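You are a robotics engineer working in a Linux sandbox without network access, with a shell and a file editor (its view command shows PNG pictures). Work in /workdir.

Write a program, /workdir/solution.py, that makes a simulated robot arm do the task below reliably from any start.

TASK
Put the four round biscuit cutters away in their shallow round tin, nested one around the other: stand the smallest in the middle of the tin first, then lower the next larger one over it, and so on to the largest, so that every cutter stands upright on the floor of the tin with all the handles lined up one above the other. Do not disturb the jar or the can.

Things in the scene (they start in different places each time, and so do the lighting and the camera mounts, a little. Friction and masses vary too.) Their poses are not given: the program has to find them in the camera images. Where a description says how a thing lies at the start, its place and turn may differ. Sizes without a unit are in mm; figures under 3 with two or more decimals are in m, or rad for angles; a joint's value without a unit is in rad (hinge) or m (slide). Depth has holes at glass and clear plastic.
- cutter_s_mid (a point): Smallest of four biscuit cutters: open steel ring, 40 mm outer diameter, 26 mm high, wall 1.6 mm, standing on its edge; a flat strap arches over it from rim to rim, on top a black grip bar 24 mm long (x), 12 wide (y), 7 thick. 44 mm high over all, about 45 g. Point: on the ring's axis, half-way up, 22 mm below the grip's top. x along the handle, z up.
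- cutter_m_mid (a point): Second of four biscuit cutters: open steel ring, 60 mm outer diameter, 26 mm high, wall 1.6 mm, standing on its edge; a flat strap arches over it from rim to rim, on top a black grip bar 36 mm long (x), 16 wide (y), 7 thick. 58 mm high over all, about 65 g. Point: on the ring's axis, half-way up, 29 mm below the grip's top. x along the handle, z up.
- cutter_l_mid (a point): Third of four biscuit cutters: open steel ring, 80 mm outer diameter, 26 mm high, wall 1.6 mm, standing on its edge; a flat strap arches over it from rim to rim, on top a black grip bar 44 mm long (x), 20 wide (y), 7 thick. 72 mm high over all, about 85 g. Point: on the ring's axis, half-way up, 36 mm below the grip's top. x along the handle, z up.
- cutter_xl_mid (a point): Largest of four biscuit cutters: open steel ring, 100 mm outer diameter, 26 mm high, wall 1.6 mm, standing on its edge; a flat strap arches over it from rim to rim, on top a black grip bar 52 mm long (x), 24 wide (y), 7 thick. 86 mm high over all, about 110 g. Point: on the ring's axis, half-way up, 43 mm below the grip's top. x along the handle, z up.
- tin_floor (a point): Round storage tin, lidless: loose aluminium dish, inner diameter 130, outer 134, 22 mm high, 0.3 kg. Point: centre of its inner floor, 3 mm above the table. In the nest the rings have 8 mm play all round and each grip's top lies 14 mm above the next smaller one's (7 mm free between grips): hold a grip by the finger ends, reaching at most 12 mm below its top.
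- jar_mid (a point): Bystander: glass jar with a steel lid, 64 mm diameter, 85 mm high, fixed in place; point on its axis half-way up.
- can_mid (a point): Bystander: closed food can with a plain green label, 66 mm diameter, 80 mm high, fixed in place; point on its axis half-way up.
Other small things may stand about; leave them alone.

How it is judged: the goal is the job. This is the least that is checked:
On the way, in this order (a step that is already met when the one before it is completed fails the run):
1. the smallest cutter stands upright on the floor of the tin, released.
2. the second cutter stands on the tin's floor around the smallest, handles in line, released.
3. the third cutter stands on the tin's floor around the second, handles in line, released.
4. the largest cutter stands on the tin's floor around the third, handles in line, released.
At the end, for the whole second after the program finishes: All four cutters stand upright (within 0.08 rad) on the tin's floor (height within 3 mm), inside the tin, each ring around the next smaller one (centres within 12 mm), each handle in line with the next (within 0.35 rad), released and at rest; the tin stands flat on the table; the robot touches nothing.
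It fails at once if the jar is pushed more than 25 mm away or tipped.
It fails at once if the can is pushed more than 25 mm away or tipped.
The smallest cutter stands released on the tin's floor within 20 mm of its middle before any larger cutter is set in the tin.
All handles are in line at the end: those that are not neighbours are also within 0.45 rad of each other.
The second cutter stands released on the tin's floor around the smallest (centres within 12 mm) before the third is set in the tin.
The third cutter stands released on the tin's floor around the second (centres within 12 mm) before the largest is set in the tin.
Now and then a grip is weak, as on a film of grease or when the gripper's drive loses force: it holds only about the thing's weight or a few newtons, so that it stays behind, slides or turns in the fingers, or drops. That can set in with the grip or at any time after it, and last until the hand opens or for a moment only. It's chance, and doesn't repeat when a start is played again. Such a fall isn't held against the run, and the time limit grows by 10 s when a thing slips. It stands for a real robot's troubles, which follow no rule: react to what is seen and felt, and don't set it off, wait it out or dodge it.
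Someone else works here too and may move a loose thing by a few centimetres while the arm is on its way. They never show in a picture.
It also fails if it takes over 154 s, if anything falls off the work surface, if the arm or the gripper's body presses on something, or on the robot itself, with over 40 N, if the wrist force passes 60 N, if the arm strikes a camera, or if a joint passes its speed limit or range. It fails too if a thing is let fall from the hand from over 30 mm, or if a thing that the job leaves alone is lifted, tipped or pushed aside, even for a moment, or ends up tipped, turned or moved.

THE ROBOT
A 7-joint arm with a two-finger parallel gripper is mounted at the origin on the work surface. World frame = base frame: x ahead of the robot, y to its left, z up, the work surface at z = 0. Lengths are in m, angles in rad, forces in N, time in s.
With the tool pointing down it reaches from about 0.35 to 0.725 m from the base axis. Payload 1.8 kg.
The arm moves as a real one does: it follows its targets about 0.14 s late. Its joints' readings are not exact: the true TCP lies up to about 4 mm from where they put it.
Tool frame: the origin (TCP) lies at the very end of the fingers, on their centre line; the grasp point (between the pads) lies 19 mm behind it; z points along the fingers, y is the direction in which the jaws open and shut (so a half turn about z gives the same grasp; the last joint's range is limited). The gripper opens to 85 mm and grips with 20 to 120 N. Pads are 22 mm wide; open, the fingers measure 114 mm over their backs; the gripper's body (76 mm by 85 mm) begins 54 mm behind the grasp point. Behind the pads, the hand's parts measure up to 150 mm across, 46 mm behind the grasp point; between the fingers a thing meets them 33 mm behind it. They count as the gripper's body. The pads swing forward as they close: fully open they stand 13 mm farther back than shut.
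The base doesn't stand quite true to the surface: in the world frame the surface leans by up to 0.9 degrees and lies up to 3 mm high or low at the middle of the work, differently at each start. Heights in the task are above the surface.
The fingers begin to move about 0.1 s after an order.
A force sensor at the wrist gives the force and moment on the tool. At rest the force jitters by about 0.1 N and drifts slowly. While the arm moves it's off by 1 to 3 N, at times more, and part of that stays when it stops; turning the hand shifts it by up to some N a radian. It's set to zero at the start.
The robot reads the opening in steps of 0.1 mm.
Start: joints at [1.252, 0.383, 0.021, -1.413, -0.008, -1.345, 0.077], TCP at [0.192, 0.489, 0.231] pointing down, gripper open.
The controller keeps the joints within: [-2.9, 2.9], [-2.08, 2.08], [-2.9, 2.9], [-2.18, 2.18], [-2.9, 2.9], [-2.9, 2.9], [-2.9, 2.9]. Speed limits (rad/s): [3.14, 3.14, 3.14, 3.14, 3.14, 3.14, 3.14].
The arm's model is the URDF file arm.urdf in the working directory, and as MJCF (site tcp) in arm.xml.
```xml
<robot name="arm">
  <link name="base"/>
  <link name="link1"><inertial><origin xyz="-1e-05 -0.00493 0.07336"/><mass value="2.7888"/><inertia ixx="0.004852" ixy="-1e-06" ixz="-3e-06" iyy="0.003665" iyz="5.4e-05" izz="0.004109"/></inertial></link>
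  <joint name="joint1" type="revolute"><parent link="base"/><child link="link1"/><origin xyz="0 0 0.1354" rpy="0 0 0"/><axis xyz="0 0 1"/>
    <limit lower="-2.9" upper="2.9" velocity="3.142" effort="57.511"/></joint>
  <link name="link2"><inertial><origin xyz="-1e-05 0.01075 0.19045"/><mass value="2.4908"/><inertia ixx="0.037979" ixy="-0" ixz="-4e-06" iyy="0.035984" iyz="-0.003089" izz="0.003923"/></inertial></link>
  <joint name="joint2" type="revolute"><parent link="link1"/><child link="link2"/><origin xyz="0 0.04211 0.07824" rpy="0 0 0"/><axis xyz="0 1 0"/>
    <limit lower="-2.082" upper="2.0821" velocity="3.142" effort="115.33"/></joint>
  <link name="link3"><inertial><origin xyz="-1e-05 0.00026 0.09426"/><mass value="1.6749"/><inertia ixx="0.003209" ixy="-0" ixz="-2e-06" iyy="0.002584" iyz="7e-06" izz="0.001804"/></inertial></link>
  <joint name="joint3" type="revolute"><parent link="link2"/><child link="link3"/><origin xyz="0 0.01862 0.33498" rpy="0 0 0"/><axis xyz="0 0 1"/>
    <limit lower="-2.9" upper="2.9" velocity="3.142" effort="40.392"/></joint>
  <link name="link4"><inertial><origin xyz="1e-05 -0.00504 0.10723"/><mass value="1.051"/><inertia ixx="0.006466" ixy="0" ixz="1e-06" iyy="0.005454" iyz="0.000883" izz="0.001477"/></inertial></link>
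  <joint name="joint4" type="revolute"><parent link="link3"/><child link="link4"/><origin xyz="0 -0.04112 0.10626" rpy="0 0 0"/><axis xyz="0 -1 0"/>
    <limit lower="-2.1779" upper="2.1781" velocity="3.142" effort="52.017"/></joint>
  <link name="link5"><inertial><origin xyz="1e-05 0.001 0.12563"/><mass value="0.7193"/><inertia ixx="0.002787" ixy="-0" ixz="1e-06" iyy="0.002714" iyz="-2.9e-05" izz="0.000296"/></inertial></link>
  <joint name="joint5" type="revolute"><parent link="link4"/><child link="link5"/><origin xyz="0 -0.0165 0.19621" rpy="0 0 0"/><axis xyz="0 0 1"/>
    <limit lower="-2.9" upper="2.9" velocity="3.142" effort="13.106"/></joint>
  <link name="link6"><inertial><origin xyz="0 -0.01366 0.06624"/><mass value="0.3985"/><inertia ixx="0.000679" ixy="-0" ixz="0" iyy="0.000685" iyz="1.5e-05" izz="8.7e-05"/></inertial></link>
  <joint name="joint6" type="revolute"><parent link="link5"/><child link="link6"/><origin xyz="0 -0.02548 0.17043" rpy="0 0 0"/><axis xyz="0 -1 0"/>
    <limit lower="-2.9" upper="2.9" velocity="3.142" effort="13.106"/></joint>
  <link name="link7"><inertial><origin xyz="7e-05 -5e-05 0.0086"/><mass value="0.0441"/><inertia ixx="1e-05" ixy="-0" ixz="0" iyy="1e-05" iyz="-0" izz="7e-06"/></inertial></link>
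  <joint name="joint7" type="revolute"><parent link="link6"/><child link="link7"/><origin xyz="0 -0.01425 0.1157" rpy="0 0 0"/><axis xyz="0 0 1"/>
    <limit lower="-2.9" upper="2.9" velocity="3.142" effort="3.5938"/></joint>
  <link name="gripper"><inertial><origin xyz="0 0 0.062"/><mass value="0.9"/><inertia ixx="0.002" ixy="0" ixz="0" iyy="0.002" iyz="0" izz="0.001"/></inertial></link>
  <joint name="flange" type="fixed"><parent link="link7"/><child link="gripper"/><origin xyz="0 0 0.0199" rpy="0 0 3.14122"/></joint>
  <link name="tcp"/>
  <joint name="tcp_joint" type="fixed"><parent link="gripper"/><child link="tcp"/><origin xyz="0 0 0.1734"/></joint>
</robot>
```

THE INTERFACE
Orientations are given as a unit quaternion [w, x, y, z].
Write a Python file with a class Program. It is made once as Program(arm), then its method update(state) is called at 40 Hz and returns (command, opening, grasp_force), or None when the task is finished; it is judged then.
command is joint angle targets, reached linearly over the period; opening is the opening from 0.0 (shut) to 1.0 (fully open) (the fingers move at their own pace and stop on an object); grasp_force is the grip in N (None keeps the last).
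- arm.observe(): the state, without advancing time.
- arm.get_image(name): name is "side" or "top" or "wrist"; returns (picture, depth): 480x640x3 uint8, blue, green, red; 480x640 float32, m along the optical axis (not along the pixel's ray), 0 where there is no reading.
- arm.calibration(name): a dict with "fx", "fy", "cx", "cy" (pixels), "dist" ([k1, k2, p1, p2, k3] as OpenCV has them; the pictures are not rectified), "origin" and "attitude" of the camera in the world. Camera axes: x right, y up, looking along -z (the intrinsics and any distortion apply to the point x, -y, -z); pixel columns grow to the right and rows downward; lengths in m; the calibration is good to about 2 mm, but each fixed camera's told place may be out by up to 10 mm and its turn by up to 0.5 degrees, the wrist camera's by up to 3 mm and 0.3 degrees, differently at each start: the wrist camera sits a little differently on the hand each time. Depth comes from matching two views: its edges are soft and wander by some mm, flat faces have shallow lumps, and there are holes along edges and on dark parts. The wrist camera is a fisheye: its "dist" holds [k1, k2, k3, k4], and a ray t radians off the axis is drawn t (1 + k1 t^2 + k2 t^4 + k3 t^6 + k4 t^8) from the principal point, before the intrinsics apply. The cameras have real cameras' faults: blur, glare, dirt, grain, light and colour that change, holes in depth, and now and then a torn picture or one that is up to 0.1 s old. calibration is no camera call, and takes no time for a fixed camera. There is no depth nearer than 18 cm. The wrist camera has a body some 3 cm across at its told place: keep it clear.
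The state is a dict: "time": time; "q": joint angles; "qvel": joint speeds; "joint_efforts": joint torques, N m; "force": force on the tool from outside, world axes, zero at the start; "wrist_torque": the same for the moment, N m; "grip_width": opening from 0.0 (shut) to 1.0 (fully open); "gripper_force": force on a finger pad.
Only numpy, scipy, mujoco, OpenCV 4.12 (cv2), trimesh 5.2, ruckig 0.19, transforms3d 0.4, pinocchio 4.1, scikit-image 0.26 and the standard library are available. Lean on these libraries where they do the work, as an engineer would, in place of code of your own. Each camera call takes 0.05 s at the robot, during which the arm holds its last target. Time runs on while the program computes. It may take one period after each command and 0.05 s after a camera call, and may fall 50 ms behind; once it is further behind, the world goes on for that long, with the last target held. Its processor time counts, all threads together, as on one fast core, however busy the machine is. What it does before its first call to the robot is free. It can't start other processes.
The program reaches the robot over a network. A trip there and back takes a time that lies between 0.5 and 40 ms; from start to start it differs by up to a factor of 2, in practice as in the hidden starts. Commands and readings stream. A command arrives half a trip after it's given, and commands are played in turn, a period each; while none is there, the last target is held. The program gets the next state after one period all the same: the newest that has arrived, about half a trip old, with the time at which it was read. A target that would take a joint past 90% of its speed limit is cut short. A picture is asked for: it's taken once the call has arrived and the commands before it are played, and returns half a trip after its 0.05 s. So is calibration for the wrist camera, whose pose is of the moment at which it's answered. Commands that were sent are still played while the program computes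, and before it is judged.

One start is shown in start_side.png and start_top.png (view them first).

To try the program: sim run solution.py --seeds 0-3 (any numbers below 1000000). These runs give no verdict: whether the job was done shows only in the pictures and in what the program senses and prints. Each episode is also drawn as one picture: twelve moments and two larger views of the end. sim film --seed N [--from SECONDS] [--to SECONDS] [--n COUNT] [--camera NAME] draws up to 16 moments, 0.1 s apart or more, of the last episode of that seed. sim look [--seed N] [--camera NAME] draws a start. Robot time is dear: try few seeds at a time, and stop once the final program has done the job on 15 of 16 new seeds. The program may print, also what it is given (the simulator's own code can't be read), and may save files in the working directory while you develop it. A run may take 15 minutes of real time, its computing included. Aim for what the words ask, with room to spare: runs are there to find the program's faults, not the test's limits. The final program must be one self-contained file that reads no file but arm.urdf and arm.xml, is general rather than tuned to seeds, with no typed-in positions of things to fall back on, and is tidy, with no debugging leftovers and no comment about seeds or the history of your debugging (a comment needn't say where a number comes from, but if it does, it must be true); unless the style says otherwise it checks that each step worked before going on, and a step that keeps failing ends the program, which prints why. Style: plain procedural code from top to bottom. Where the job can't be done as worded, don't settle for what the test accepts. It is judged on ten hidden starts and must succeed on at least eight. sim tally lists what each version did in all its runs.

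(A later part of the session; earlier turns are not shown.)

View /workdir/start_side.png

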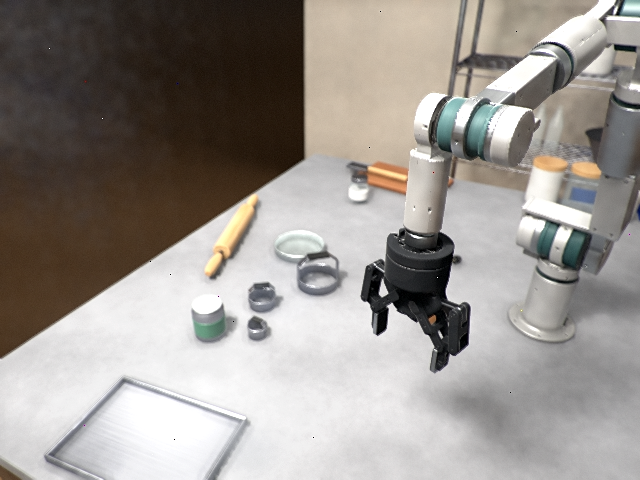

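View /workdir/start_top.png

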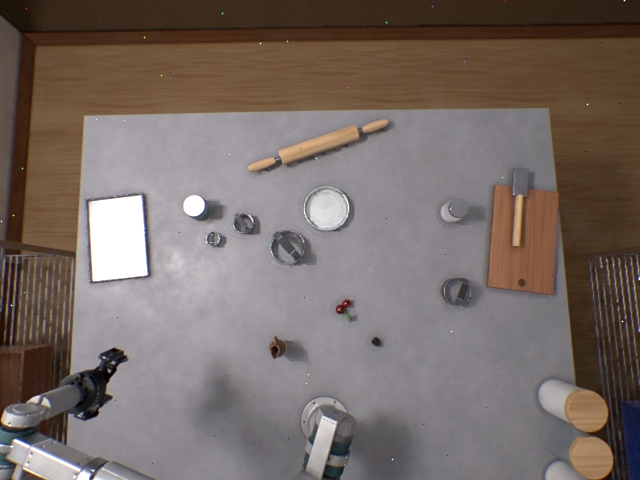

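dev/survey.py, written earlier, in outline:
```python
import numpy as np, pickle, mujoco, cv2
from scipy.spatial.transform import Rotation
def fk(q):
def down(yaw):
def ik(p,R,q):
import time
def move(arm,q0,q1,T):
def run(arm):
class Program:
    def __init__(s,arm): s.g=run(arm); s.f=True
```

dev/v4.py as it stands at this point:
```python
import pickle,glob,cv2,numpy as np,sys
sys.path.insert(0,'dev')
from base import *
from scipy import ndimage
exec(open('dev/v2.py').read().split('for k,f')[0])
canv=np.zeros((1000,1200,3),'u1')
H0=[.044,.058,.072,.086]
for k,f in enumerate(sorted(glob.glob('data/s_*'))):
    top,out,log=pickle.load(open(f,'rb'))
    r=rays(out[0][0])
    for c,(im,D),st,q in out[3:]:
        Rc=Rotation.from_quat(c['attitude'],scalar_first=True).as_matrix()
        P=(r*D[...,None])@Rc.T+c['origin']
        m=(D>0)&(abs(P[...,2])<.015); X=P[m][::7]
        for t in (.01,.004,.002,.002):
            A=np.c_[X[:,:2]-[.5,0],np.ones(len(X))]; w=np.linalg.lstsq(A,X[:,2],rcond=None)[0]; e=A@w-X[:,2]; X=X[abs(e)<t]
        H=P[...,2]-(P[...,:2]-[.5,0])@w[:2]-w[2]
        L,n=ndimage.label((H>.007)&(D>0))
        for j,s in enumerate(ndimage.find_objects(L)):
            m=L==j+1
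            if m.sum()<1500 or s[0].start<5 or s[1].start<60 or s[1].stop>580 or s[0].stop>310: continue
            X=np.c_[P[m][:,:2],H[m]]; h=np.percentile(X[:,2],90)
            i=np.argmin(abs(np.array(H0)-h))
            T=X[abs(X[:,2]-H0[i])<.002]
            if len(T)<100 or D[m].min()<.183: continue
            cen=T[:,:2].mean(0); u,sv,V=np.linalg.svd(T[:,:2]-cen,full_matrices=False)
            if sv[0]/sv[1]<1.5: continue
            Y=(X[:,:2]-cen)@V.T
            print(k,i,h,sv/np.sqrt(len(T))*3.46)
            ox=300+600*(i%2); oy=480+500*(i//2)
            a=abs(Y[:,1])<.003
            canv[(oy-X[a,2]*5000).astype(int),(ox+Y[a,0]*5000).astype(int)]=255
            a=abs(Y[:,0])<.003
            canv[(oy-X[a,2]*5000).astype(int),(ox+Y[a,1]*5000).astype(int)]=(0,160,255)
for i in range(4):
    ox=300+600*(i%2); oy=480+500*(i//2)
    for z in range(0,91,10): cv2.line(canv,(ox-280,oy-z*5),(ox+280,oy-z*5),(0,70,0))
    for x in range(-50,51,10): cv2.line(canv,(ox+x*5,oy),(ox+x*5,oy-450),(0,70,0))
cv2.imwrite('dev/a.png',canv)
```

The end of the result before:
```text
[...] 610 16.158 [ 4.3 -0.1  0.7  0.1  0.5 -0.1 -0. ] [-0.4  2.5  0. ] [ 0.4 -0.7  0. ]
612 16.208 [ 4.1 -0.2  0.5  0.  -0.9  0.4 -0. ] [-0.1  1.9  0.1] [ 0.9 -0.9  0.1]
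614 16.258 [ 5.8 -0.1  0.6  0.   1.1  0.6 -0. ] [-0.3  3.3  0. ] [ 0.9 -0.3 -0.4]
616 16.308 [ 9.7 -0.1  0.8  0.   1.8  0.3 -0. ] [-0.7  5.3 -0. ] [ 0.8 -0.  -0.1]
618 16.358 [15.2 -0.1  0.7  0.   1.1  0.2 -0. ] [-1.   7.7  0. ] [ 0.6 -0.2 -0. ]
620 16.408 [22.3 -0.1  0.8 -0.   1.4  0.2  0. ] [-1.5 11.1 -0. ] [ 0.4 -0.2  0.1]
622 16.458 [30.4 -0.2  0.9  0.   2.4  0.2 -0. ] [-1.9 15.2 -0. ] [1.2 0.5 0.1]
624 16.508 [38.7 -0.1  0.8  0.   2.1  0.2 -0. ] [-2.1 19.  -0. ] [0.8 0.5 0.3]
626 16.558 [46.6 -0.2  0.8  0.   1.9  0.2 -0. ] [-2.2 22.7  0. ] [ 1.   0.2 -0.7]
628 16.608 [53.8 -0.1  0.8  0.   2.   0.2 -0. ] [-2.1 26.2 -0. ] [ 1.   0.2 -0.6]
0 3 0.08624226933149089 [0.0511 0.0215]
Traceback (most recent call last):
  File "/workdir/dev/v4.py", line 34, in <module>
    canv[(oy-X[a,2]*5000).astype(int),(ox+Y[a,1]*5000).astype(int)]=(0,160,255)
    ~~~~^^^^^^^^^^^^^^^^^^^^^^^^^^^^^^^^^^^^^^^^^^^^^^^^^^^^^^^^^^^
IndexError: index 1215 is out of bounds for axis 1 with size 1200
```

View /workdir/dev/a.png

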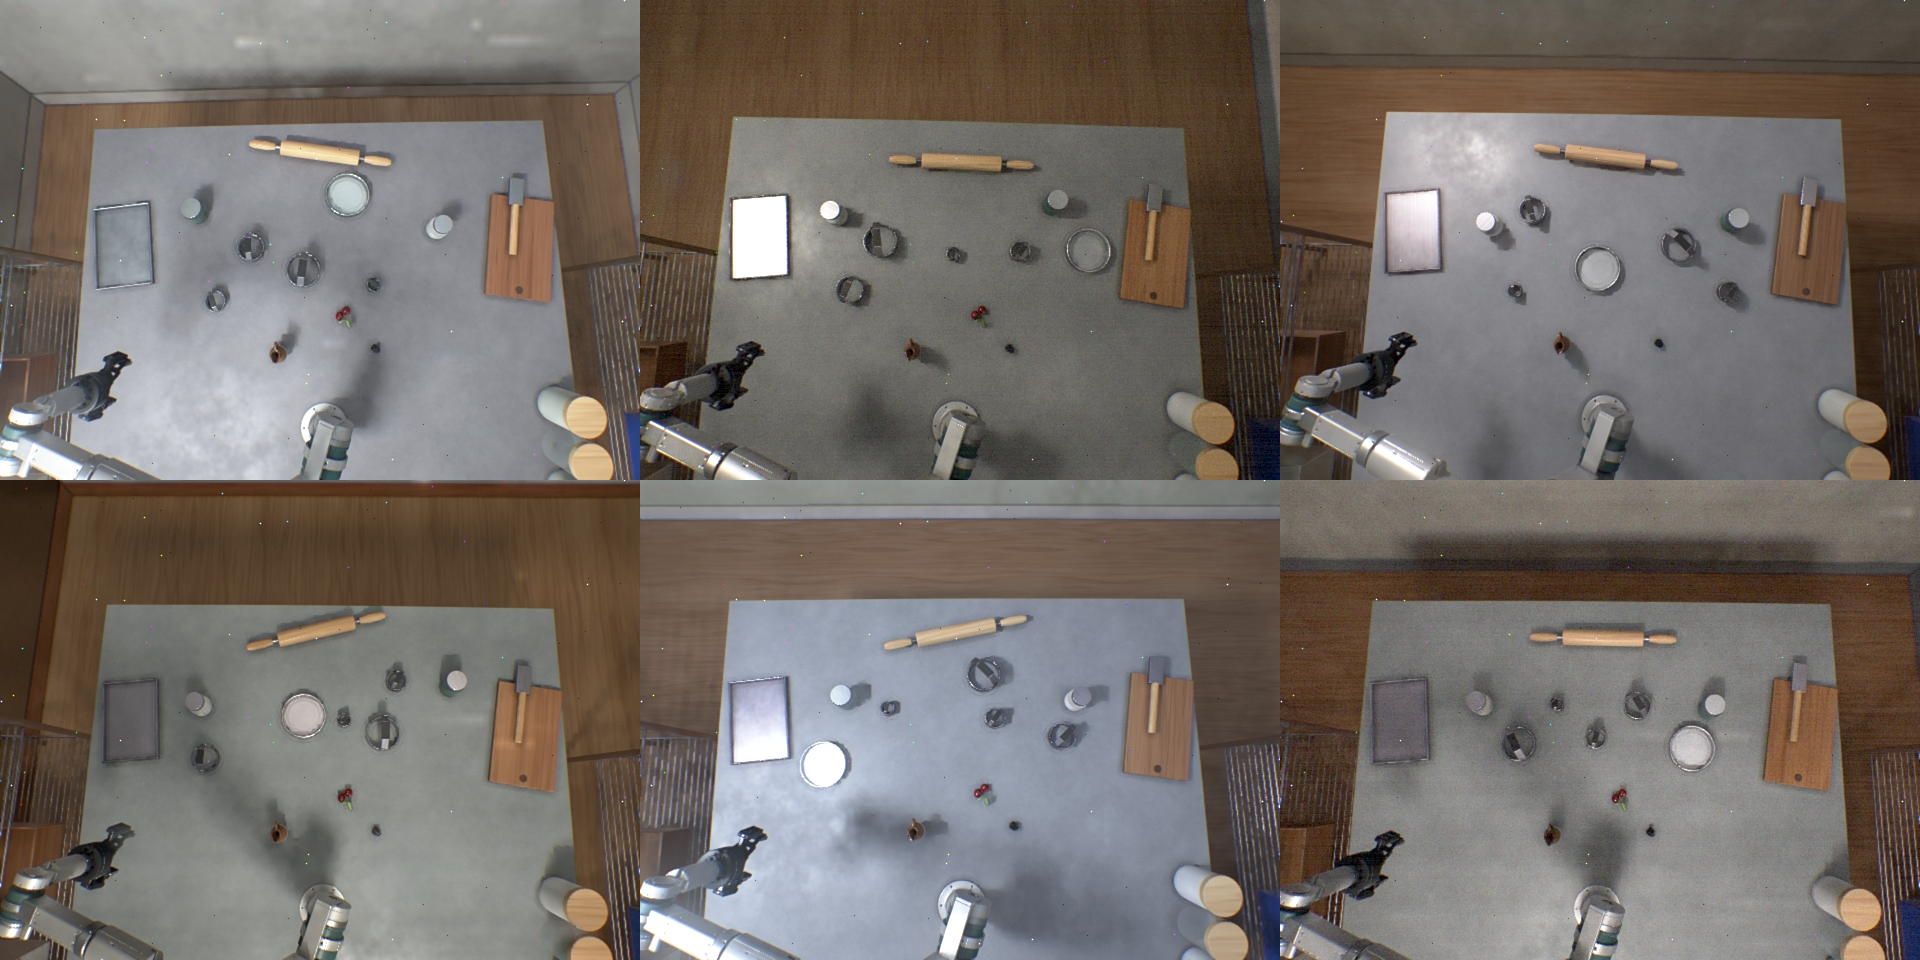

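```bash
cd /workdir; sed -i 's/Y=(X\[:,:2\]-cen)@V.T/Y=np.clip((X[:,:2]-cen)@V.T,-.059,.059); X[:,2]=np.clip(X[:,2],0,.095)/' dev/v4.py; python dev/v4.py
```

View /workdir/dev/a.png

```text
0 3 0.08624226933149089 [0.0511 0.0215]
0 0 0.043035020381269384 [0.0214 0.0087]
1 0 0.04344264656224065 [0.0233 0.0087]
1 0 0.043581025750573585 [0.0216 0.0097]
1 0 0.04331212586273273 [0.0226 0.0099]
1 0 0.04370639047263841 [0.0218 0.0095]
2 2 0.07187768419818093 [0.0433 0.0169]
2 1 0.057937421668677005 [0.0352 0.0127]
2 1 0.05784472639494007 [0.034  0.0137]
2 0 0.04356884594772536 [0.023  0.0083]
2 0 0.04385137568684489 [0.0227 0.0097]
2 1 0.05805753365748951 [0.0351 0.0129]
3 3 0.08638090529685243 [0.0521 0.0218]
3 0 0.04398615671920577 [0.0232 0.0096]
3 1 0.058359427650707764 [0.035 0.014]
3 0 0.0438118602504204 [0.0237 0.0095]
3 1 0.05837021316406778 [0.0348 0.0139]
```

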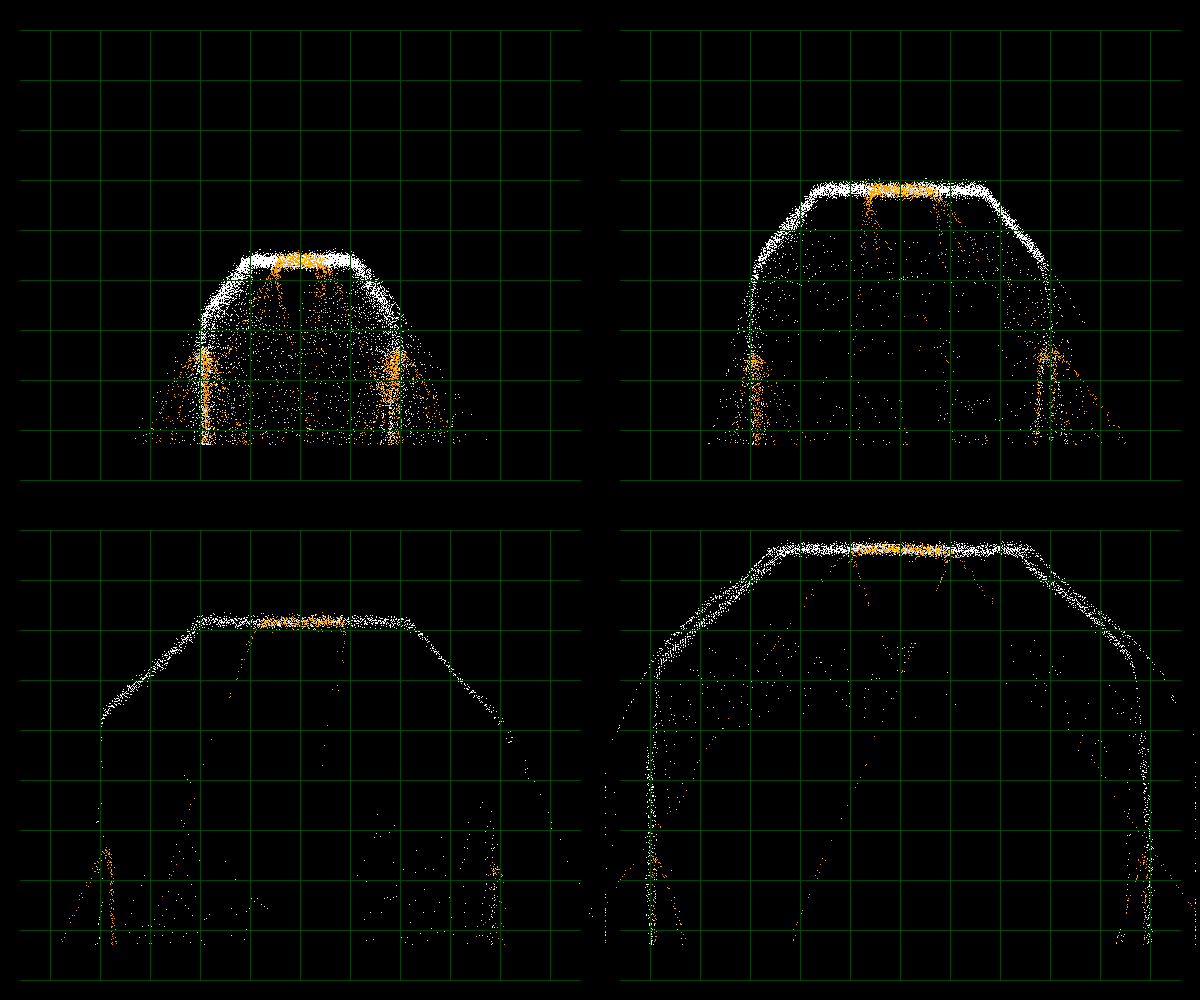

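```bash
cd /workdir; cat > solution.py <<'E'
"""Nest four biscuit cutters in their tin, smallest first, with the handles in line.

Everything is found by fitting shape models to the wrist camera's depth picture.
The job is written as generators: each `yield` is one control period.
Poses are 4x4 matrices in the world frame. A cutter's or the tin's frame lies at the
middle of its underside, with z up and x along the handle.
"""
from collections import namedtuple
from types import SimpleNamespace

import cv2
import mujoco
import numpy as np
from scipy import ndimage
from scipy.optimize import least_squares
from scipy.spatial import cKDTree
from scipy.spatial.transform import Rotation
from skimage.graph import route_through_array

# The things. A radius is that of the middle of the wall.
Shape = namedtuple("Shape", "name radius wall_height height grip_length grip_width")
CUTTERS = [
    Shape("smallest cutter", 0.0192, 0.026, 0.044, 0.024, 0.012),
    Shape("second cutter", 0.0292, 0.026, 0.058, 0.036, 0.016),
    Shape("third cutter", 0.0392, 0.026, 0.072, 0.044, 0.020),
    Shape("largest cutter", 0.0492, 0.026, 0.086, 0.052, 0.024),
]
TIN = Shape("tin", 0.066, 0.022, 0.022, 0.0, 0.0)
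TIN_FLOOR = 0.003
SHOULDER = 0.735  # share of a cutter's height at which its strap bends inward

# The robot.
PERIOD = 0.025
FULL_OPENING = 0.085
JOINT_LIMITS = np.array([2.9, 2.08, 2.9, 2.18, 2.9, 2.9, 2.9]) - 0.01
REACH = (0.34, 0.74)
DOWN = np.diag([1.0, -1.0, -1.0, 1.0])
MODEL = mujoco.MjModel.from_xml_path("arm.xml")
DATA = mujoco.MjData(MODEL)

# The way of working.
GRIP_FORCE = 40.0
GRIP_DEPTH = 0.008  # finger ends below the grip's top
FINGER_GAP = 0.013  # beside the grip, on each side, before closing and after letting go
TRAVEL_HEIGHT = 0.13  # of the empty hand: above everything on the table
CARRY_HEIGHT = 0.035  # of a carried ring over the bare table
CLEARANCE = 0.018  # of a carried ring over other things
BUMP_FORCE = 7.0
TOUCH_FORCE = 2.5
CENTRE_TOLERANCE = 0.0045
TURN_TOLERANCE = 0.12
ATTEMPTS = 5

# The height map of the table.
CELL = 0.004
MAP_CORNER = np.array([0.0, -0.76])
MAP_SIZE = (200, 380)


class Setback(Exception):
    """This attempt at a cutter went wrong; another may work."""


class Failure(Exception):
    """The job cannot go on."""


# ---------------------------------------------------------------- geometry

def make_pose(position=(0, 0, 0), rotvec=(0, 0, 0)):
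    pose = np.eye(4)
    pose[:3, :3] = cv2.Rodrigues(np.array(rotvec, float))[0]
    pose[:3, 3] = position
    return pose


def shifted(pose, x=0.0, y=0.0, z=0.0):
    """The pose moved along the world's axes."""
    return make_pose((x, y, z)) @ pose


def to_frame(pose, points):
    return (points - pose[:3, 3]) @ pose[:3, :3]


def from_frame(pose, points):
    return points @ pose[:3, :3].T + pose[:3, 3]


def heading(pose):
    return np.arctan2(pose[1, 0], pose[0, 0])


def bearing(pose):
    return np.arctan2(pose[1, 3], pose[0, 3])


def tilt(pose):
    return np.arccos(min(abs(pose[2, 2]), 1.0))


def apart(a, b):
    return np.linalg.norm(a[:2, 3] - b[:2, 3])


def line_angle(angle):
    """An angle between two lines, which are the same after a half turn."""
    return (angle + np.pi / 2) % np.pi - np.pi / 2


def facing(pose, direction):
    """The pose, or its half turn about z, whichever has x nearer to the direction."""
    if np.cos(heading(pose) - direction) >= 0:
        return pose
    return pose @ make_pose(rotvec=(0, 0, np.pi))


def hand_pose(position, yaw):
    return make_pose(position, (0, 0, yaw)) @ DOWN


def forward_kinematics(q):
    DATA.qpos[:] = q
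    mujoco.mj_kinematics(MODEL, DATA)
    pose = make_pose(DATA.site("tcp").xpos)
    pose[:3, :3] = DATA.site("tcp").xmat.reshape(3, 3)
    return pose


def inverse_kinematics(pose, q):
    """Joint angles near q for the pose; the spare joint 3 is eased towards zero."""
    jacobian = np.zeros((7, 7))
    jacobian[6, 2] = 1.0
    spare = 0.95 * q[2]
    for _ in range(10):
        now = forward_kinematics(q)
        turn = Rotation.from_matrix(pose[:3, :3] @ now[:3, :3].T).as_rotvec()
        error = np.r_[pose[:3, 3] - now[:3, 3], turn, spare - q[2]]
        if np.abs(error).max() < 1e-5:
            break
        mujoco.mj_comPos(MODEL, DATA)
        mujoco.mj_jacSite(MODEL, DATA, jacobian[:3], jacobian[3:6], MODEL.site("tcp").id)
        change = np.linalg.solve(jacobian.T @ jacobian + 1e-4 * np.eye(7), jacobian.T @ error)
        q = np.clip(q + change, -JOINT_LIMITS, JOINT_LIMITS)
    return q


# ---------------------------------------------------------------- shape models

def handle_outline(shape):
    """Corners (x, z) of half a handle, from the rim up to the middle of the grip."""
    return np.array([[shape.radius, shape.wall_height], [shape.radius, SHOULDER * shape.height],
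                     [shape.grip_length / 2 - 0.001, shape.height], [0.0, shape.height]])


def surface_distance(shape, points):
    """Distance from points in the shape's frame to its wall or handle."""
    x, y, z = points.T
    distance = np.hypot(np.hypot(x, y) - shape.radius, z - np.clip(z, 0, shape.wall_height))
    if shape is not TIN:
        beside = np.maximum(np.abs(y) - shape.grip_width / 2 + 0.001, 0) ** 2
        corners = handle_outline(shape)
        for start, (dx, dz) in zip(corners, np.diff(corners, axis=0)):
            u, v = np.abs(x) - start[0], z - start[1]
            along = np.clip((u * dx + v * dz) / (dx * dx + dz * dz), 0, 1)
            distance = np.minimum(distance, np.sqrt((u - along * dx) ** 2 + (v - along * dz) ** 2 + beside))
    return distance


def around(shape, pose, points, margin):
    """Which points lie within the margin of the cylinder that holds the shape."""
    x, y, z = to_frame(pose, points).T
    return (np.hypot(x, y) < shape.radius + margin) & (z > -margin) & (z < shape.height + margin)


def fit(shape, pose, points, free=(0, 1, 5), scales=(0.004, 0.0015)):
    """Move the shape onto the points. `free` picks among its x, y, z and the turns about them."""
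    free = [axis for axis in free if shape is not TIN or axis != 5]
    pivot = make_pose((0, 0, shape.height / 2))

    def moved(values):
        change = np.zeros(6)
        change[free] = values
        return pose @ pivot @ make_pose(change[:3], change[3:] / shape.radius) @ np.linalg.inv(pivot)

    for scale in scales:
        near = points[around(shape, pose, points, 0.004 + 2 * scale)]
        near = near[::len(near) // 1200 + 1]
        if len(near) < 30:
            break
        result = least_squares(lambda values: surface_distance(shape, to_frame(moved(values), near)),
                               np.zeros(len(free)), loss="cauchy", f_scale=scale, x_scale=0.002,
                               ftol=1e-4, max_nfev=20)
        pose = moved(result.x)
    return pose


def support(shape, pose, points):
    """Share of the wall and of the handle that has points on it, from 0 to 1."""
    local = to_frame(pose, points[around(shape, pose, points, 0.005)])
    if len(local) < 30:
        return 0.0
    on_wall = local[(np.abs(np.hypot(local[:, 0], local[:, 1]) - shape.radius) < 0.003)
                    & (local[:, 2] < shape.wall_height + 0.002)]
    sectors = np.histogram(np.arctan2(on_wall[:, 1], on_wall[:, 0]), 24, (-np.pi, np.pi))[0]
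    wall = np.mean(sectors >= 2)
    if shape is TIN:
        return wall
    corners = handle_outline(shape)[::-1][:3]
    x = np.linspace(-0.85, 0.85, 15) * shape.radius
    spine = np.c_[x, np.zeros_like(x), np.interp(np.abs(x), *corners.T)]
    gaps = cKDTree(local).query(spine)[0]
    handle = np.mean(np.clip(2 - gaps / 0.002, 0, 1))
    on_shape = np.mean(surface_distance(shape, local) < 0.004)
    return wall * handle * min(1.0, on_shape / 0.6)


# ---------------------------------------------------------------- seeing

def pixel_rays(calibration):
    """For each pixel of the fisheye picture, the point at unit depth in the camera's frame."""
    c = calibration
    matrix = np.array([[c["fx"], 0, c["cx"]], [0, c["fy"], c["cy"]], [0, 0, 1]])
    pixels = np.dstack(np.meshgrid(np.arange(640.0), np.arange(480.0)))
    flat = cv2.fisheye.undistortPoints(pixels.reshape(-1, 1, 2), matrix, np.asarray(c["dist"]))
    x, y = flat.reshape(-1, 2).T
    return np.c_[x, -y, -np.ones_like(x)]


def make_view(depth, calibration, rays):
    """The table's frame, and the points that stand out from the table with their heights."""
    camera = make_pose(calibration["origin"])
    camera[:3, :3] = Rotation.from_quat(calibration["attitude"], scalar_first=True).as_matrix()
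    blind = cv2.morphologyEx((depth == 0).astype(np.uint8), cv2.MORPH_OPEN, np.ones((9, 9), np.uint8))
    valid = ((depth > 0) & (cv2.dilate(blind, np.ones((7, 7), np.uint8)) == 0)).ravel()
    points = from_frame(camera, rays[valid] * depth.reshape(-1, 1)[valid])

    sample = points[::40]
    plane = np.zeros(3)
    terms = np.c_[sample[:, :2], np.ones(len(sample))]
    for band in (0.015, 0.006, 0.003, 0.0015, 0.0015):
        flat = np.abs(sample[:, 2] - terms @ plane) < band
        plane = np.linalg.lstsq(terms[flat], sample[flat, 2], rcond=None)[0]
    table = make_pose((0, 0, plane[2]), (plane[1], -plane[0], 0))
    heights = points[:, 2] - points[:, :2] @ plane[:2] - plane[2]
    raised = heights > 0.008
    return SimpleNamespace(table=table, points=points[raised], heights=heights[raised])


def standing(view, xy, yaw=0.0, height=0.0):
    """The pose of something upright at the given place and height above the table."""
    pose = view.table @ make_pose((xy[0], xy[1], height), (0, 0, yaw))
    pose[:2, 3] = xy
    return pose


def cells_of(xy):
    return tuple(np.clip(np.round((xy - MAP_CORNER) / CELL), 0, np.array(MAP_SIZE) - 1).astype(int).T)


def cell_centres():
    return MAP_CORNER + CELL * np.dstack(np.indices(MAP_SIZE))


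def within_reach():
    radius = np.linalg.norm(cell_centres(), axis=2)
    return (radius > REACH[0]) & (radius < REACH[1])


def occupied(points):
    grid = np.zeros(MAP_SIZE, bool)
    grid[cells_of(points[:, :2])] = True
    return grid


def find_tin(view):
    """The best match for the tin's wall: a low ring with nothing just inside or outside it."""
    low = view.points[view.heights < TIN.height + 0.003]
    span = np.arange(-22, 23) * CELL
    off = np.hypot(*np.meshgrid(span, span)) - TIN.radius
    wall, beside = np.abs(off) < 0.003, np.abs(np.abs(off) - 0.010) < 0.002
    votes = cv2.filter2D(occupied(low).astype(np.float32), -1, wall / wall.sum() - beside / beside.sum())
    peak = np.unravel_index(np.argmax(votes * within_reach()), MAP_SIZE)
    if votes[peak] < 0.15:
        return None, 0.0
    pose = fit(TIN, standing(view, cell_centres()[peak]), low)
    return pose, support(TIN, pose, low)


def find_upright(view, shape, floor=0.0):
    """The best match for a cutter that stands at the given height above the table."""
    top = view.points[np.abs(view.heights - floor - shape.height) < 0.004]
    labels, count = ndimage.label(occupied(top) & within_reach(), np.ones((3, 3)))
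    label_of = labels[cells_of(top[:, :2])]
    best = None, 0.0
    for label in range(1, count + 1):
        patch = top[label_of == label, :2]
        if len(patch) < 25:
            continue
        spread, axes = np.linalg.eigh(np.cov(patch.T))
        width, length = np.sqrt(12 * np.abs(spread))
        if width > shape.grip_width + 0.006 or not 0.6 < length / shape.grip_length < 1.6:
            continue
        guess = standing(view, patch.mean(axis=0), np.arctan2(axes[1, 1], axes[0, 1]), floor)
        pose = fit(shape, guess, view.points)
        best = max(best, (pose, support(shape, pose, view.points)), key=lambda match: match[1])
    return best


def look(bot):
    """Let the arm come to rest and take a wrist picture."""
    yield from settle(bot)
    depth = bot.arm.get_image("wrist")[1]
    calibration = bot.arm.calibration("wrist")
    view = make_view(depth, calibration, bot.rays)
    yield from wait(bot, 0.05)
    view.hand = forward_kinematics(bot.state["q"])
    if bot.held is None:
        np.maximum.at(bot.height_map, cells_of(view.points[:, :2]), np.minimum(view.heights, 0.1))
    return view


# ---------------------------------------------------------------- moving

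def tick(bot):
    """Send the present targets for one period, and notice if a held cutter is gone."""
    bot.state = yield bot.q, bot.opening / FULL_OPENING, GRIP_FORCE
    if bot.held is not None and finger_width(bot) < bot.held.grip_width - 0.004:
        bot.held = None
        raise Setback("it slipped out of the fingers")


def finger_width(bot):
    return bot.state["grip_width"] * FULL_OPENING


def wait(bot, seconds):
    for _ in range(round(seconds / PERIOD)):
        yield from tick(bot)


def settle(bot):
    """Wait until the hand has stayed put for 0.2 s, or for 1.2 s at most."""
    track = []
    while len(track) < 48:
        yield from tick(bot)
        track.append(forward_kinematics(bot.state["q"])[:3, 3])
        if len(track) >= 12 and np.ptp(track[-8:], axis=0).max() < 0.0006:
            break


def follow(bot, path, goal, speed, max_force=25.0):
    """Take the hand smoothly along a path of points while it turns to the goal's attitude.

    The attitude is blended relative to the arm's bearing, which keeps the last joint in range.
    """
    def relative_turn(pose):
        return Rotation.from_matrix((make_pose(rotvec=(0, 0, -bearing(pose))) @ pose @ DOWN)[:3, :3]).as_rotvec()

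    first, last = relative_turn(bot.pose), relative_turn(goal)
    along = np.r_[0, np.cumsum(np.linalg.norm(np.diff(path, axis=0), axis=1))]
    duration = max(along[-1] / speed, 2.2 * np.sqrt(along[-1]), np.linalg.norm(last - first) / 1.1, 0.25)
    force = bot.state["force"].copy()
    for t in np.linspace(0, 1, int(duration / PERIOD) + 1)[1:]:
        share = t ** 3 * (10 - 15 * t + 6 * t * t)
        position = [np.interp(share * along[-1], along, axis) for axis in path.T]
        bot.pose = (make_pose(position, (0, 0, np.arctan2(position[1], position[0])))
                    @ make_pose(rotvec=first + share * (last - first)) @ DOWN)
        bot.q = inverse_kinematics(bot.pose, bot.q)
        yield from tick(bot)
        if np.linalg.norm(bot.state["force"] - force) > max_force:
            hold_here(bot)
            raise Setback("the hand ran into something")


def hold_here(bot):
    """Take back the part of the commanded motion that the arm has not yet made."""
    bot.q = np.array(bot.state["q"])
    bot.pose = forward_kinematics(bot.q)


def move(bot, goal, speed=0.2, max_force=25.0):
    """Move the hand in a straight line."""
    yield from follow(bot, np.array([bot.pose[:3, 3], goal[:3, 3]]), goal, speed, max_force)


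def travel(bot, goal):
    """Move the empty hand above everything, swinging around the base."""
    if bot.pose[2, 3] < TRAVEL_HEIGHT - 0.015:
        yield from move(bot, shifted(bot.pose, z=TRAVEL_HEIGHT - bot.pose[2, 3]), max_force=np.inf)
    ends = [(np.linalg.norm(pose[:2, 3]), bearing(pose), pose[2, 3]) for pose in (bot.pose, goal)]
    radius, angle, height = np.linspace(*ends, 100).T
    yield from follow(bot, np.c_[radius * np.cos(angle), radius * np.sin(angle), height], goal, 0.3)


def carry(bot, goal, hang):
    """Carry the held cutter low and around other things, so that a slip does little harm.

    `hang` is how far the cutter's underside is below the finger ends.
    """
    size = 2 * round((max(bot.held.radius, 0.03) + 0.02) / CELL) + 1
    ceiling = cv2.dilate(bot.height_map, cv2.getStructuringElement(cv2.MORPH_ELLIPSE, (size, size)))
    room = ndimage.distance_transform_edt(ceiling == 0) * CELL
    cost = 1 + 2 * np.exp(-room / 0.015) + 10 * (ceiling > 0) + 200 * ceiling + 1000 * ~within_reach()
    ends = np.array([bot.pose[:2, 3], goal[:2, 3]])
    cells = route_through_array(cost, cells_of(ends[0]), cells_of(ends[1]))[0]
    route = np.vstack([ends[[0] * 16], MAP_CORNER + CELL * np.array(cells), ends[[1] * 16]])
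    route = ndimage.gaussian_filter1d(route, 4, axis=0, mode="nearest")

    along = np.r_[0, np.cumsum(np.linalg.norm(np.diff(route, axis=0), axis=1))]
    needed = np.maximum(ceiling[cells_of(route)] + CLEARANCE, CARRY_HEIGHT) + hang + bot.table_level(route)
    height = np.max(needed - 0.8 * np.abs(along[:, None] - along), axis=1)
    height = ndimage.gaussian_filter1d(ndimage.maximum_filter1d(height, 5), 3, mode="nearest")
    yield from move(bot, shifted(bot.pose, z=height[0] - bot.pose[2, 3]), speed=0.1)
    yield from follow(bot, np.c_[route, height], goal, 0.2)


def set_fingers(bot, opening):
    """Order an opening and wait until the fingers have stopped."""
    bot.opening = opening
    widths = []
    while len(widths) < 80:
        yield from tick(bot)
        widths.append(finger_width(bot))
        if len(widths) >= 12 and np.ptp(widths[-5:]) < 0.0003:
            break


# ---------------------------------------------------------------- the job

def survey(bot, shapes):
    """Sweep the camera over the work area until all the shapes have been seen."""
    scores = dict.fromkeys(shapes, 0.0)
    bot.opening = FULL_OPENING
    for radius, angles in ((0.55, (0.72, 0.24, -0.24, -0.72)), (0.45, (-0.9, -0.45, 0.0, 0.45, 0.9))):
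        for angle in angles:
            yield from travel(bot, hand_pose((radius * np.cos(angle), radius * np.sin(angle), 0.28), angle))
            view = yield from look(bot)
            for shape in shapes:
                pose, score = find_tin(view) if shape is TIN else find_upright(view, shape)
                if score > scores[shape]:
                    bot.poses[shape], scores[shape] = pose, score
        if min(scores.values()) > 0.5:
            print(scores.values(), [bot.poses[s][:2,3].round(3) for s in shapes])
            return
    raise Failure("cannot find the " + min(scores, key=scores.get).name)


def grasp_pose(shape, pose):
    return facing(pose, bearing(pose)) @ make_pose((0, 0, shape.height - GRIP_DEPTH)) @ DOWN


def viewing_pose(shape, pose):
    grasp = grasp_pose(shape, pose)
    return hand_pose((grasp[0, 3], grasp[1, 3], TRAVEL_HEIGHT + max(0, shape.height - 0.08)), heading(grasp))


def locate(bot, shape):
    """Bring the open hand over the cutter and measure where it is now."""
    bot.opening = FULL_OPENING
    for _ in range(4):
        yield from travel(bot, viewing_pose(shape, bot.poses[shape]))
        view = yield from look(bot)
        floor = TIN_FLOOR if apart(bot.poses[shape], bot.poses[TIN]) < TIN.radius else 0.0
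        pose, score = find_upright(view, shape, floor)
        print("locate", shape.name, score, None if pose is None else (pose[:3,3].round(4), round(heading(pose),3)))
        if score > 0.5:
            bot.poses[shape] = pose
            if apart(pose, bot.pose) < 0.012 and abs(line_angle(heading(pose) - heading(bot.pose))) < 0.3:
                return view
    raise Failure("cannot find the " + shape.name)


def pick(bot, shape):
    pose = bot.poses[shape]
    grasp = grasp_pose(shape, pose)
    bot.opening = shape.grip_width + 2 * FINGER_GAP
    yield from move(bot, grasp @ make_pose((0, 0, -0.02)), speed=0.1, max_force=BUMP_FORCE)
    yield from move(bot, grasp, speed=0.025, max_force=BUMP_FORCE)
    yield from settle(bot)
    yield from set_fingers(bot, 0.0)
    print("gripped", finger_width(bot), bot.state["gripper_force"], bot.state["force"])
    if abs(finger_width(bot) - shape.grip_width) > 0.003:
        raise Setback("the fingers did not close on the grip")
    bot.held = shape
    bot.height_map[np.linalg.norm(cell_centres() - pose[:2, 3], axis=2) < shape.radius + 0.03] = 0
    return np.linalg.inv(grasp) @ facing(pose, heading(grasp))


def place(bot, shape, in_hand, target):
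    goal = target @ np.linalg.inv(in_hand)
    yield from carry(bot, goal, shape.height - GRIP_DEPTH)
    view = yield from look(bot)
    print("tin", find_tin(view), bot.poses[TIN][:3,3])
    yield from move(bot, shifted(goal, z=0.004), speed=0.04, max_force=BUMP_FORCE)
    yield from settle(bot)
    force = bot.state["force"][2]
    for _ in range(60):
        bot.pose = shifted(bot.pose, z=-0.006 * PERIOD)
        bot.q = inverse_kinematics(bot.pose, bot.q)
        yield from tick(bot)
        if bot.state["force"][2] - force > TOUCH_FORCE:
            break
    hold_here(bot)
    print("touch", (bot.pose[:3, 3] - goal[:3, 3]).round(4))
    bot.held = None
    yield from set_fingers(bot, shape.grip_width + 2 * FINGER_GAP)
    bot.poses[shape] = target


def job(bot):
    yield from tick(bot)
    yield from survey(bot, [TIN] + CUTTERS)
    for index, shape in enumerate(CUTTERS):
        tin = bot.poses[TIN]
        target = shifted(tin @ make_pose(rotvec=(0, 0, bearing(tin))), z=TIN_FLOOR)
        for _ in range(ATTEMPTS):
            try:
                view = yield from locate(bot, shape)
                bot.table_level = lambda xy: view.table[2, 3] + xy @ view.table[2, :2]
                in_hand = yield from pick(bot, shape)
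                yield from place(bot, shape, in_hand, target)
                view = yield from locate(bot, shape)
                print("placed", (bot.poses[shape][:3, 3] - target[:3, 3]).round(4), find_tin(view)[0][:3,3]- target[:3, 3], bot.state["time"])
                break
            except Setback as why:
                print(f"{shape.name}: {why}", bot.state["time"])
                bot.poses[shape] = standing(view, bot.pose[:2, 3], heading(bot.pose))
                yield from set_fingers(bot, 0.05)


class Program:
    def __init__(self, arm):
        rays = pixel_rays(arm.calibration("wrist"))
        state = arm.observe()
        self.bot = SimpleNamespace(
            arm=arm, rays=rays, state=state, q=np.array(state["q"]), pose=forward_kinematics(state["q"]),
            opening=FULL_OPENING, held=None, poses={}, height_map=np.zeros(MAP_SIZE, np.float32))
        self.steps = job(self.bot)
        next(self.steps)

    def update(self, state):
        try:
            return self.steps.send(state)
        except StopIteration:
            return None
        except Failure as why:
            print(f"Stopped: {why}.")
            return None
E
cat > dev/t1.py <<'E'
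import sys,pickle,glob,time; sys.path.insert(0,'.')
from solution import *
np.set_printoptions(precision=4,suppress=True,linewidth=150)
for k,f in enumerate(sorted(glob.glob('data/s_*'))):
    top,out,log=pickle.load(open(f,'rb')); rays=pixel_rays(out[0][0])
    res={s:[] for s in [TIN]+CUTTERS}; T=[]
    for i,(c,(im,D),st,q) in enumerate(out):
        t=time.process_time(); v=make_view(D,c,rays); t1=time.process_time()
        for s in res:
            p,sc=find_tin(v) if s is TIN else find_upright(v,s)
            if p is not None: res[s].append('%d:(%.0f %.0f %.2f|%.2f)'%(i,p[0,3]*1e3,p[1,3]*1e3,line_angle(heading(p)),sc))
        T.append((t1-t,time.process_time()-t1))
    print(k,np.mean(T,0))
    for s in res: print(' ',s.name,*res[s])
E
OMP_NUM_THREADS=1 python dev/t1.py
```

```text
0 [0.029  0.2001]
  tin 0:(445 35 -0.00|0.62) 1:(447 35 -0.00|1.00) 2:(448 34 -0.00|0.54) 3:(447 31 -0.00|0.50) 4:(447 32 -0.00|0.71) 5:(447 33 -0.00|0.96) 6:(447 35 -0.00|0.79) 7:(445 35 -0.00|0.42) 8:(446 35 -0.00|0.88) 9:(447 34 -0.00|1.00) 10:(447 32 -0.00|0.92) 11:(447 32 -0.00|0.88)
  smallest cutter 0:(360 305 0.18|0.92) 1:(360 304 0.09|0.90) 2:(552 -195 1.09|0.04) 3:(547 -193 0.81|0.06) 4:(547 -189 0.81|0.04) 5:(547 -189 0.82|0.06) 6:(644 239 0.55|0.07) 7:(638 255 0.01|0.04) 8:(359 305 0.19|0.96) 9:(359 304 0.07|1.00) 10:(547 -189 0.71|0.18) 11:(557 -178 -0.69|0.21)
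  second cutter 1:(384 -361 -0.60|0.77) 2:(385 -363 -0.44|0.92) 3:(383 -364 -0.45|0.91) 4:(383 -363 -0.42|0.99) 5:(503 -220 1.10|0.13) 6:(607 237 0.27|0.17) 7:(607 233 0.21|0.18) 11:(384 -363 -0.43|0.79)
  third cutter 0:(622 240 0.30|0.92) 1:(623 240 0.30|0.79) 5:(530 -202 0.69|0.10) 6:(622 240 0.28|0.70) 7:(621 241 0.32|0.70)
  largest cutter 1:(524 -212 0.76|0.92) 2:(526 -212 0.78|0.92) 3:(523 -214 0.77|0.83) 4:(524 -213 0.81|0.92) 5:(524 -212 0.75|0.88) 10:(524 -213 0.77|0.69)
1 [0.0243 0.2226]
  tin 0:(573 71 -0.00|1.00) 1:(573 71 0.00|1.00) 2:(573 68 0.00|1.00) 3:(516 -159 -0.00|0.46) 4:(572 67 -0.00|0.83) 5:(573 69 -0.00|1.00) 6:(573 71 -0.00|1.00) 7:(573 72 -0.00|1.00) 8:(572 72 -0.00|1.00) 9:(573 70 -0.00|0.79) 10:(572 68 -0.00|1.00) 11:(521 -158 -0.00|0.46)
  smallest cutter 0:(561 -55 -0.71|0.72) 1:(560 -55 -0.80|1.00) 2:(561 -59 -0.72|0.90) 3:(559 -59 -0.84|0.96) 4:(560 -58 -0.79|0.92) 5:(561 -57 -0.78|1.00) 6:(561 -56 -0.81|0.92) 7:(388 379 -0.90|0.24) 9:(561 -56 -0.77|0.96) 10:(560 -58 -0.87|1.00) 11:(560 -58 -0.75|1.00)
  second cutter 1:(687 -218 -0.52|0.92) 2:(687 -221 -0.63|0.88) 3:(687 -221 -0.60|0.36) 4:(543 -176 -0.06|0.02) 5:(542 -170 -0.22|0.13) 7:(448 367 0.02|0.08) 10:(540 -167 -0.27|0.11) 11:(539 -186 0.22|0.01)
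  third cutter 0:(437 370 -0.06|0.92) 1:(437 370 -0.04|0.68) 3:(530 -182 0.20|0.36) 4:(507 -176 -0.01|0.04) 7:(437 369 -0.02|0.92) 8:(436 368 -0.05|0.75) 10:(511 -170 0.15|0.13) 11:(502 -171 0.14|0.17)
  largest cutter 0:(521 -174 0.22|0.56) 1:(521 -174 -0.05|0.92) 2:(520 -176 -0.02|0.75) 3:(520 -177 0.01|0.47) 4:(521 -176 -0.03|0.92) 5:(521 -175 -0.03|0.79)
2 [0.0219 0.1854]
  tin 0:(419 414 -0.00|1.00) 1:(418 415 -0.00|0.67) 2:(708 -75 -0.00|0.46) 3:(581 -80 -0.00|0.42) 4:(470 -329 -0.00|0.21) 5:(703 -87 -0.00|0.42) 6:(417 413 -0.00|0.46) 7:(417 414 -0.00|1.00) 8:(417 413 -0.00|0.79) 9:(705 -68 -0.00|0.29) 10:(486 -342 -0.00|0.21) 11:(574 -82 -0.00|0.29)
  smallest cutter 0:(585 221 -0.29|0.96) 1:(586 224 -0.28|0.96) 2:(541 -109 -1.13|0.24) 3:(508 -335 -0.52|0.05) 4:(478 -299 -0.74|0.11) 5:(586 219 -0.28|0.83) 6:(585 221 -0.27|0.96) 7:(584 223 -0.24|1.00) 9:(584 221 -0.29|1.00) 10:(483 -295 -0.49|0.09) 11:(658 -99 0.86|0.09)
  second cutter 0:(551 -106 -0.74|0.69) 1:(552 -105 -0.69|0.92) 2:(554 -110 -0.69|0.88) 3:(552 -111 -0.66|0.88) 4:(552 -110 -0.72|0.92) 5:(552 -108 -0.70|0.88) 6:(551 -105 -0.63|0.92) 7:(612 347 0.73|0.00) 9:(550 -106 -0.68|0.87) 10:(551 -110 -0.70|1.00) 11:(550 -113 -0.67|0.96)
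  third cutter 1:(495 -308 -0.80|0.81) 2:(495 -314 -0.78|0.96) 3:(494 -314 -0.80|0.92) 4:(494 -312 -0.82|1.00) 11:(493 -316 -0.78|0.96)
  largest cutter 1:(689 -72 0.73|0.88) 2:(690 -79 0.69|0.67)
3 [0.0223 0.2126]
  tin 0:(544 219 -0.00|0.46) 1:(524 -401 -0.00|0.67) 2:(525 -400 -0.00|1.00) 3:(523 -401 -0.00|1.00) 4:(524 -402 -0.00|0.58) 5:(537 258 -0.00|0.33) 6:(539 260 -0.00|0.46) 7:(546 223 -0.00|0.38) 8:(561 249 -0.00|0.38) 9:(538 257 -0.00|0.58) 11:(522 -403 -0.00|0.50)
  smallest cutter 0:(506 16 -0.46|0.92) 1:(506 19 -0.34|0.90) 2:(506 18 -0.54|0.98) 3:(505 17 -0.30|0.96) 4:(505 18 -0.38|0.79) 5:(522 8 -0.36|0.92) 6:(521 8 -0.36|0.96) 7:(520 8 -0.28|1.00) 8:(521 8 -0.37|0.92) 9:(521 6 -0.37|1.00) 10:(520 6 -0.33|0.96) 11:(520 6 -0.35|0.92)
  second cutter 0:(517 -192 -0.53|0.76) 1:(517 -186 -0.58|0.83) 2:(518 -186 -0.58|0.96) 3:(516 -188 -0.64|0.95) 4:(516 -187 -0.66|0.92) 5:(516 -188 -0.54|1.00) 6:(402 322 -0.33|0.17) 8:(515 235 0.15|0.05) 9:(518 237 0.19|0.09) 10:(515 -189 -0.56|0.96) 11:(514 -190 -0.57|1.00)
  third cutter 0:(393 325 -0.39|0.92) 1:(391 328 -0.38|0.86) 6:(391 326 -0.38|0.89) 8:(392 326 -0.37|0.92)
  largest cutter 0:(543 239 0.14|0.96) 1:(541 245 0.15|0.75) 6:(541 240 0.16|0.83) 7:(541 240 0.14|0.88)
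```

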